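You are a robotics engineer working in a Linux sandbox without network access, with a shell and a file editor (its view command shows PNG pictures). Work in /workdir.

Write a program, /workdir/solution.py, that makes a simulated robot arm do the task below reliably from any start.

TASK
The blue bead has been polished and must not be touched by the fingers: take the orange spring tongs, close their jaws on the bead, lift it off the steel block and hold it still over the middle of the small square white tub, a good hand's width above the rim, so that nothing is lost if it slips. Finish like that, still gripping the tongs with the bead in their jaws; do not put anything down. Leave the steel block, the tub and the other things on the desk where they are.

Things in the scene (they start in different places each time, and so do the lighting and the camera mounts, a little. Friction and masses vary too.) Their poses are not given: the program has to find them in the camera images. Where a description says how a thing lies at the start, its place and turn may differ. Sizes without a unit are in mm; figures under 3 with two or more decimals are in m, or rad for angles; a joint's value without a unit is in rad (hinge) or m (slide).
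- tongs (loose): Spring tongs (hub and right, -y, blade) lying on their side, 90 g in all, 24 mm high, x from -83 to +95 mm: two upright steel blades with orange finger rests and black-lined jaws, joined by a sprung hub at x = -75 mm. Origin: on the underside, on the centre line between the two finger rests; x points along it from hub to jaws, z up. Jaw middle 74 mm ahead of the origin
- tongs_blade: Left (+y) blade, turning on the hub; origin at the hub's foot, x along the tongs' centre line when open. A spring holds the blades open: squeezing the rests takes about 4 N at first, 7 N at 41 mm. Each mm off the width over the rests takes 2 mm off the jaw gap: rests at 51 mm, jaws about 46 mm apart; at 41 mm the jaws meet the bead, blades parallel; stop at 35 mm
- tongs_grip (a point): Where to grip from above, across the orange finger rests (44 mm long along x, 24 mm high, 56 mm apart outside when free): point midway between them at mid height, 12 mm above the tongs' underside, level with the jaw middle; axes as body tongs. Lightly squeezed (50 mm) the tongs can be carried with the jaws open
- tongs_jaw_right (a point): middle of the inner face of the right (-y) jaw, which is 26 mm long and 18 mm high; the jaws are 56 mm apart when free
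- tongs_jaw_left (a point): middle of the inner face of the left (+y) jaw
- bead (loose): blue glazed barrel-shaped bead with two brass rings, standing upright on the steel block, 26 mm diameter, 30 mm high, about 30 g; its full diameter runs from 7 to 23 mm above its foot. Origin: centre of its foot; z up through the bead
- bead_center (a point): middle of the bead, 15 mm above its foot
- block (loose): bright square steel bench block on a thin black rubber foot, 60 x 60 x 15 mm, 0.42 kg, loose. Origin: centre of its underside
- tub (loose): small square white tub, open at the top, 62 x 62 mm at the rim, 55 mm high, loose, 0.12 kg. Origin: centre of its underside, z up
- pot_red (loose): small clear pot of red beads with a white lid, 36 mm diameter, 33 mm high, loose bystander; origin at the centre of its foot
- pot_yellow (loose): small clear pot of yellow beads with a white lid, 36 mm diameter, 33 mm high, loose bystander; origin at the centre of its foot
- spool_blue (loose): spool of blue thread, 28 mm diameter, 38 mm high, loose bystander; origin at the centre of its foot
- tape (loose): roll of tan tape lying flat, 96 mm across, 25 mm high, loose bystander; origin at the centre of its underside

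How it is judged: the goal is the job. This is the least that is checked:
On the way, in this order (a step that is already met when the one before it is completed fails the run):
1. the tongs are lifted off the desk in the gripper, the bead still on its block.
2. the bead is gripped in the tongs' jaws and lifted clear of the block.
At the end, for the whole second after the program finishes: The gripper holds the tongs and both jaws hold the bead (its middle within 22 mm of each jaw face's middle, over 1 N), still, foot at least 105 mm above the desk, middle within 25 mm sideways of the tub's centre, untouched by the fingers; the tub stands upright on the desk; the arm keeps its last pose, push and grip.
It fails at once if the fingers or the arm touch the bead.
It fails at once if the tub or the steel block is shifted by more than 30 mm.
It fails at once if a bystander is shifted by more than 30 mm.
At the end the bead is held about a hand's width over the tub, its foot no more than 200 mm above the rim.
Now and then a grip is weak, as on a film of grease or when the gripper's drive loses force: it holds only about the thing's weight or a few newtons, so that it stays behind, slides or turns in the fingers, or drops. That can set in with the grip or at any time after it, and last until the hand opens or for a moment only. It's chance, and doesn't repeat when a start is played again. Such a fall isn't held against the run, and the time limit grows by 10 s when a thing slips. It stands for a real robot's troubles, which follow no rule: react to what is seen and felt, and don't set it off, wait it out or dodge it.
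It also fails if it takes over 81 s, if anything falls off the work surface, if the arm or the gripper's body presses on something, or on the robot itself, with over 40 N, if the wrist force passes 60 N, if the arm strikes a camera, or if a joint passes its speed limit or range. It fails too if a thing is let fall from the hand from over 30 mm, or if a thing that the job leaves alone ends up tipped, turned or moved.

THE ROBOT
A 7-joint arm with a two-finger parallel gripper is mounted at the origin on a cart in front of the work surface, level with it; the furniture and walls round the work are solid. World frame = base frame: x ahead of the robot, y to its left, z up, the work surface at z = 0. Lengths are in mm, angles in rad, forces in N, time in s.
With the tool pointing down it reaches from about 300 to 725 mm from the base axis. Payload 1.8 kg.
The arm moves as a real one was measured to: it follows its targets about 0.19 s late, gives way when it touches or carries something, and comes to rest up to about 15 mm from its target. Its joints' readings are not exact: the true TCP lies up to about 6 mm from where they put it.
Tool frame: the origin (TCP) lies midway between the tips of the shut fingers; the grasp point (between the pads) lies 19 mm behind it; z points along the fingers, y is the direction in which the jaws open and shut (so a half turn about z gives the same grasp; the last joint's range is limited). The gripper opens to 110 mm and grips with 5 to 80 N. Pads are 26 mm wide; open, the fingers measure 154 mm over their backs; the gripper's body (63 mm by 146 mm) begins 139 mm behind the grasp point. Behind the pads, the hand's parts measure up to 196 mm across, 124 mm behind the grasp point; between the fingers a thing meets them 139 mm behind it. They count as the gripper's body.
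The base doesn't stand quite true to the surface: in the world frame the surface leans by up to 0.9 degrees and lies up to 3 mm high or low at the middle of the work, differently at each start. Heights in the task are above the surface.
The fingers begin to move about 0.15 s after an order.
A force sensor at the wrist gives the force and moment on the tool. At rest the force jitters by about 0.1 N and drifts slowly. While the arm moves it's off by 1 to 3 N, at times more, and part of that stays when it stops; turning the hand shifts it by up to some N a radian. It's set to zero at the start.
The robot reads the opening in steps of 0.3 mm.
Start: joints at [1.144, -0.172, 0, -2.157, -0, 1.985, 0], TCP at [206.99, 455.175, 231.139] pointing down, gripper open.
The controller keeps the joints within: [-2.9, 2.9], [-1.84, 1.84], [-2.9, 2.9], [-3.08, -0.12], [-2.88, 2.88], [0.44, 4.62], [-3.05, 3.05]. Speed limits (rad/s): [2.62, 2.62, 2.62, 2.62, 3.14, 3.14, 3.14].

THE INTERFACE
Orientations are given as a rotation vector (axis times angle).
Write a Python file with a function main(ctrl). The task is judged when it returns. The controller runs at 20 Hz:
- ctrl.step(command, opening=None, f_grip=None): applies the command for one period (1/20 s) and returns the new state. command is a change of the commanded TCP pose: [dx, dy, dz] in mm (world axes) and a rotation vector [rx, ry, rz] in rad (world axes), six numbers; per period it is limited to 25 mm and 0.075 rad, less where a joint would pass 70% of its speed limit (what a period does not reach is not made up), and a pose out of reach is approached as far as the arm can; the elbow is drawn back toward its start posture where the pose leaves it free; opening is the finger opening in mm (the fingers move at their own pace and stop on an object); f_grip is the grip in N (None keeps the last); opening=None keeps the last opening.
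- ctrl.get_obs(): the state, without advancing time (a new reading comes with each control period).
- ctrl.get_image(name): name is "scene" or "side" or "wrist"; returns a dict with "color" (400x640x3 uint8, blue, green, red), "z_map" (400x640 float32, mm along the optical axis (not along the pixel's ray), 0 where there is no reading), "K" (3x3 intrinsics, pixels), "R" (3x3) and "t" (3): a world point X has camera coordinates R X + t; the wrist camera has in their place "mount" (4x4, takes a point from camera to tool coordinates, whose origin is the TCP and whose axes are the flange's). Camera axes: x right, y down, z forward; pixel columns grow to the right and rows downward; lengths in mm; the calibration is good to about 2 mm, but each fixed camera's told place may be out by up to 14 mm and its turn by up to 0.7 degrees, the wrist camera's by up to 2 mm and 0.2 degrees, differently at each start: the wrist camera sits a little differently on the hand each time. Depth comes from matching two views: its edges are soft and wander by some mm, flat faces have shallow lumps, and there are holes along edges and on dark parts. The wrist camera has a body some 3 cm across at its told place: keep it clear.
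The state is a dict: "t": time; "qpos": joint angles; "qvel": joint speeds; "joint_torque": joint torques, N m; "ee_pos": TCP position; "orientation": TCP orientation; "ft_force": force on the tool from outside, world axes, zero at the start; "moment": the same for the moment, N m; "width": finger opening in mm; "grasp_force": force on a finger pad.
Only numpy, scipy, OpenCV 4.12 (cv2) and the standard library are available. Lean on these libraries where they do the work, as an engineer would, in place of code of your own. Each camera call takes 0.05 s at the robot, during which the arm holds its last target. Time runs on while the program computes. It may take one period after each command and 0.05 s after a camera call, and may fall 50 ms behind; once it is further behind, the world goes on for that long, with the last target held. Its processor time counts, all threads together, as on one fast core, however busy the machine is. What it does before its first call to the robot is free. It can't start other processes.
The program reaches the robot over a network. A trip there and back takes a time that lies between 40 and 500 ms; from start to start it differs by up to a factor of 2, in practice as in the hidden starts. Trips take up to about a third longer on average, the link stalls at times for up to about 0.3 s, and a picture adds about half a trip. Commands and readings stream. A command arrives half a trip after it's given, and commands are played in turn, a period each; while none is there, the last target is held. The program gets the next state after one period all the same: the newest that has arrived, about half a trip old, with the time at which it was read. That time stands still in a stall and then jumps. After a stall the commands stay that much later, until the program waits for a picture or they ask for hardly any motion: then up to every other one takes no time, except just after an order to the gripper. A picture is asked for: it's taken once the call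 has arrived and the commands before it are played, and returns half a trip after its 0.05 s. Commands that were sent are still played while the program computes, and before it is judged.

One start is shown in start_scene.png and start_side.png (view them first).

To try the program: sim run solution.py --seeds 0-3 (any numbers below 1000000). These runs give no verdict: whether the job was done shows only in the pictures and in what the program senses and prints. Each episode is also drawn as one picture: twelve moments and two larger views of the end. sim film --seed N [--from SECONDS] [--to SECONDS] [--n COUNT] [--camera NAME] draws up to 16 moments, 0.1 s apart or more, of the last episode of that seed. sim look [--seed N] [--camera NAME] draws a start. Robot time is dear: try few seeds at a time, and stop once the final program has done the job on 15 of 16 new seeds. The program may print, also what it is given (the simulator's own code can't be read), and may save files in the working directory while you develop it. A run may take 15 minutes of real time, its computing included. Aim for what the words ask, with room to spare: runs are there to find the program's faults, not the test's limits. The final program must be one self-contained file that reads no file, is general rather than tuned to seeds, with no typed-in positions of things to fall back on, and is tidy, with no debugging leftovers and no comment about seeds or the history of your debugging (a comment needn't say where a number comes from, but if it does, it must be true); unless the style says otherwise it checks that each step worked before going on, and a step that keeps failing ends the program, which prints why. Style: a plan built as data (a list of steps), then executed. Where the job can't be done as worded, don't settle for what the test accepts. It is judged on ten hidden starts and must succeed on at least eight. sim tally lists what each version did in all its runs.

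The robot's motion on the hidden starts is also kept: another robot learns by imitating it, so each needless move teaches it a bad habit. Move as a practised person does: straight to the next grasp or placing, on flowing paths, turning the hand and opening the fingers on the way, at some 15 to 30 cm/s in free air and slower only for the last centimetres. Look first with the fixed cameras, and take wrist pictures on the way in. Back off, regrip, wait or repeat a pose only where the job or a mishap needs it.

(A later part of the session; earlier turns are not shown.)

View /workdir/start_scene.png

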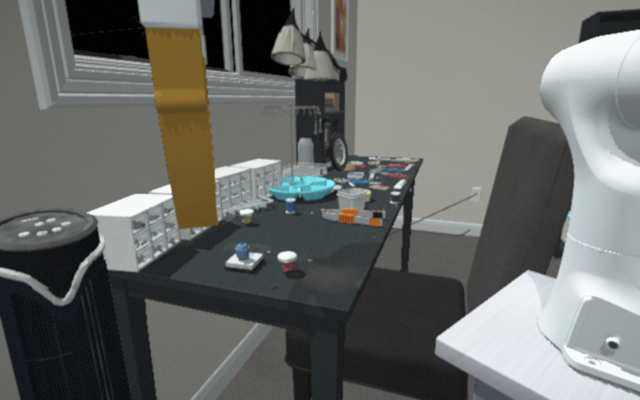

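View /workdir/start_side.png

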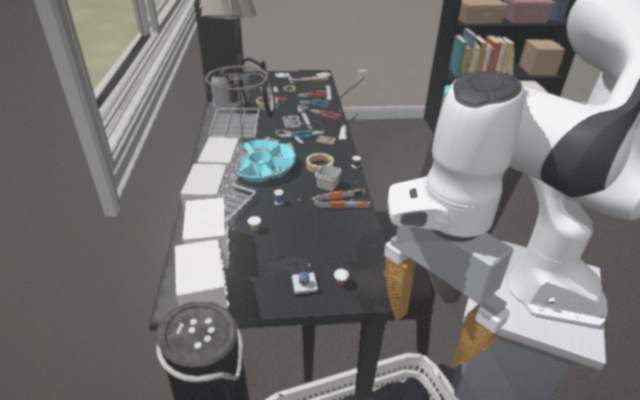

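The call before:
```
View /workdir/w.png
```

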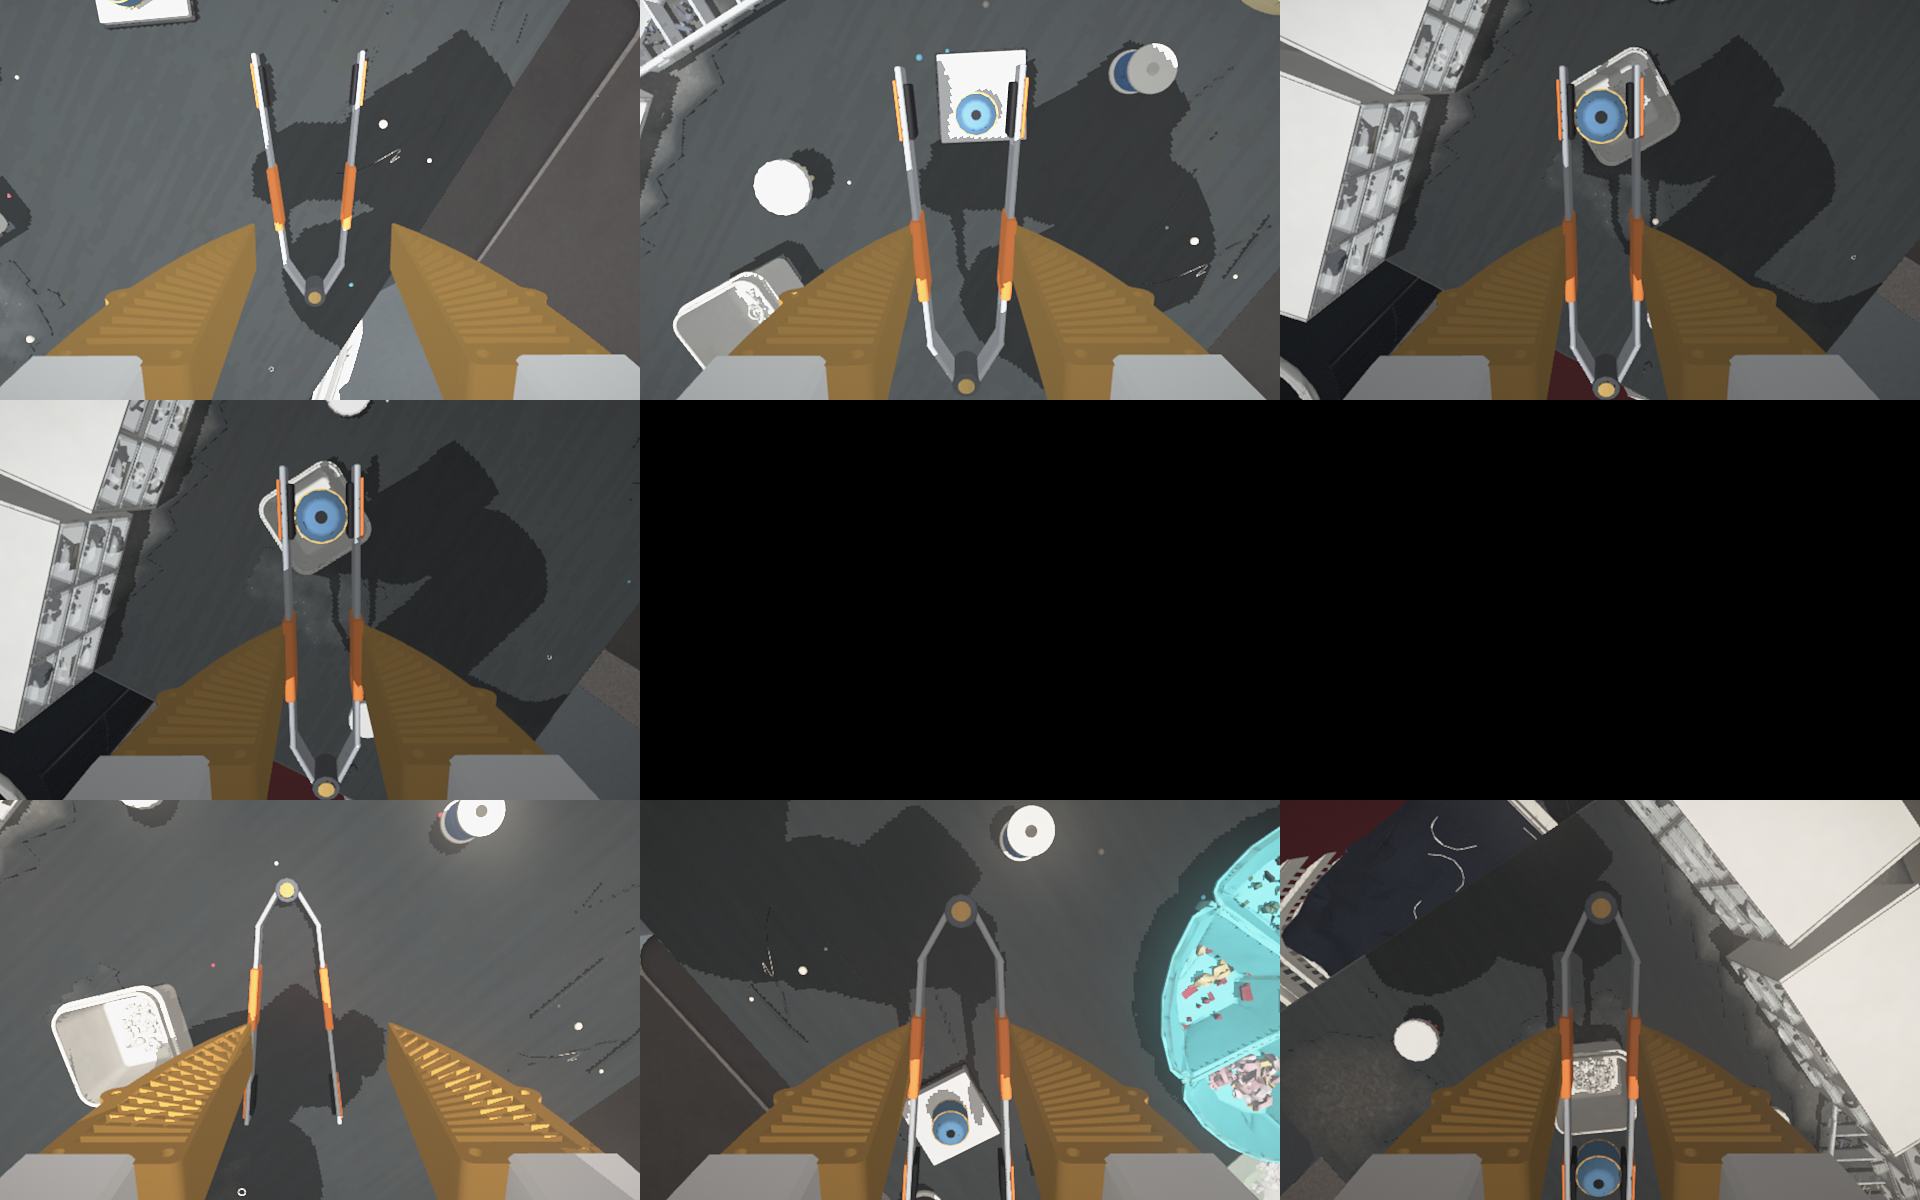

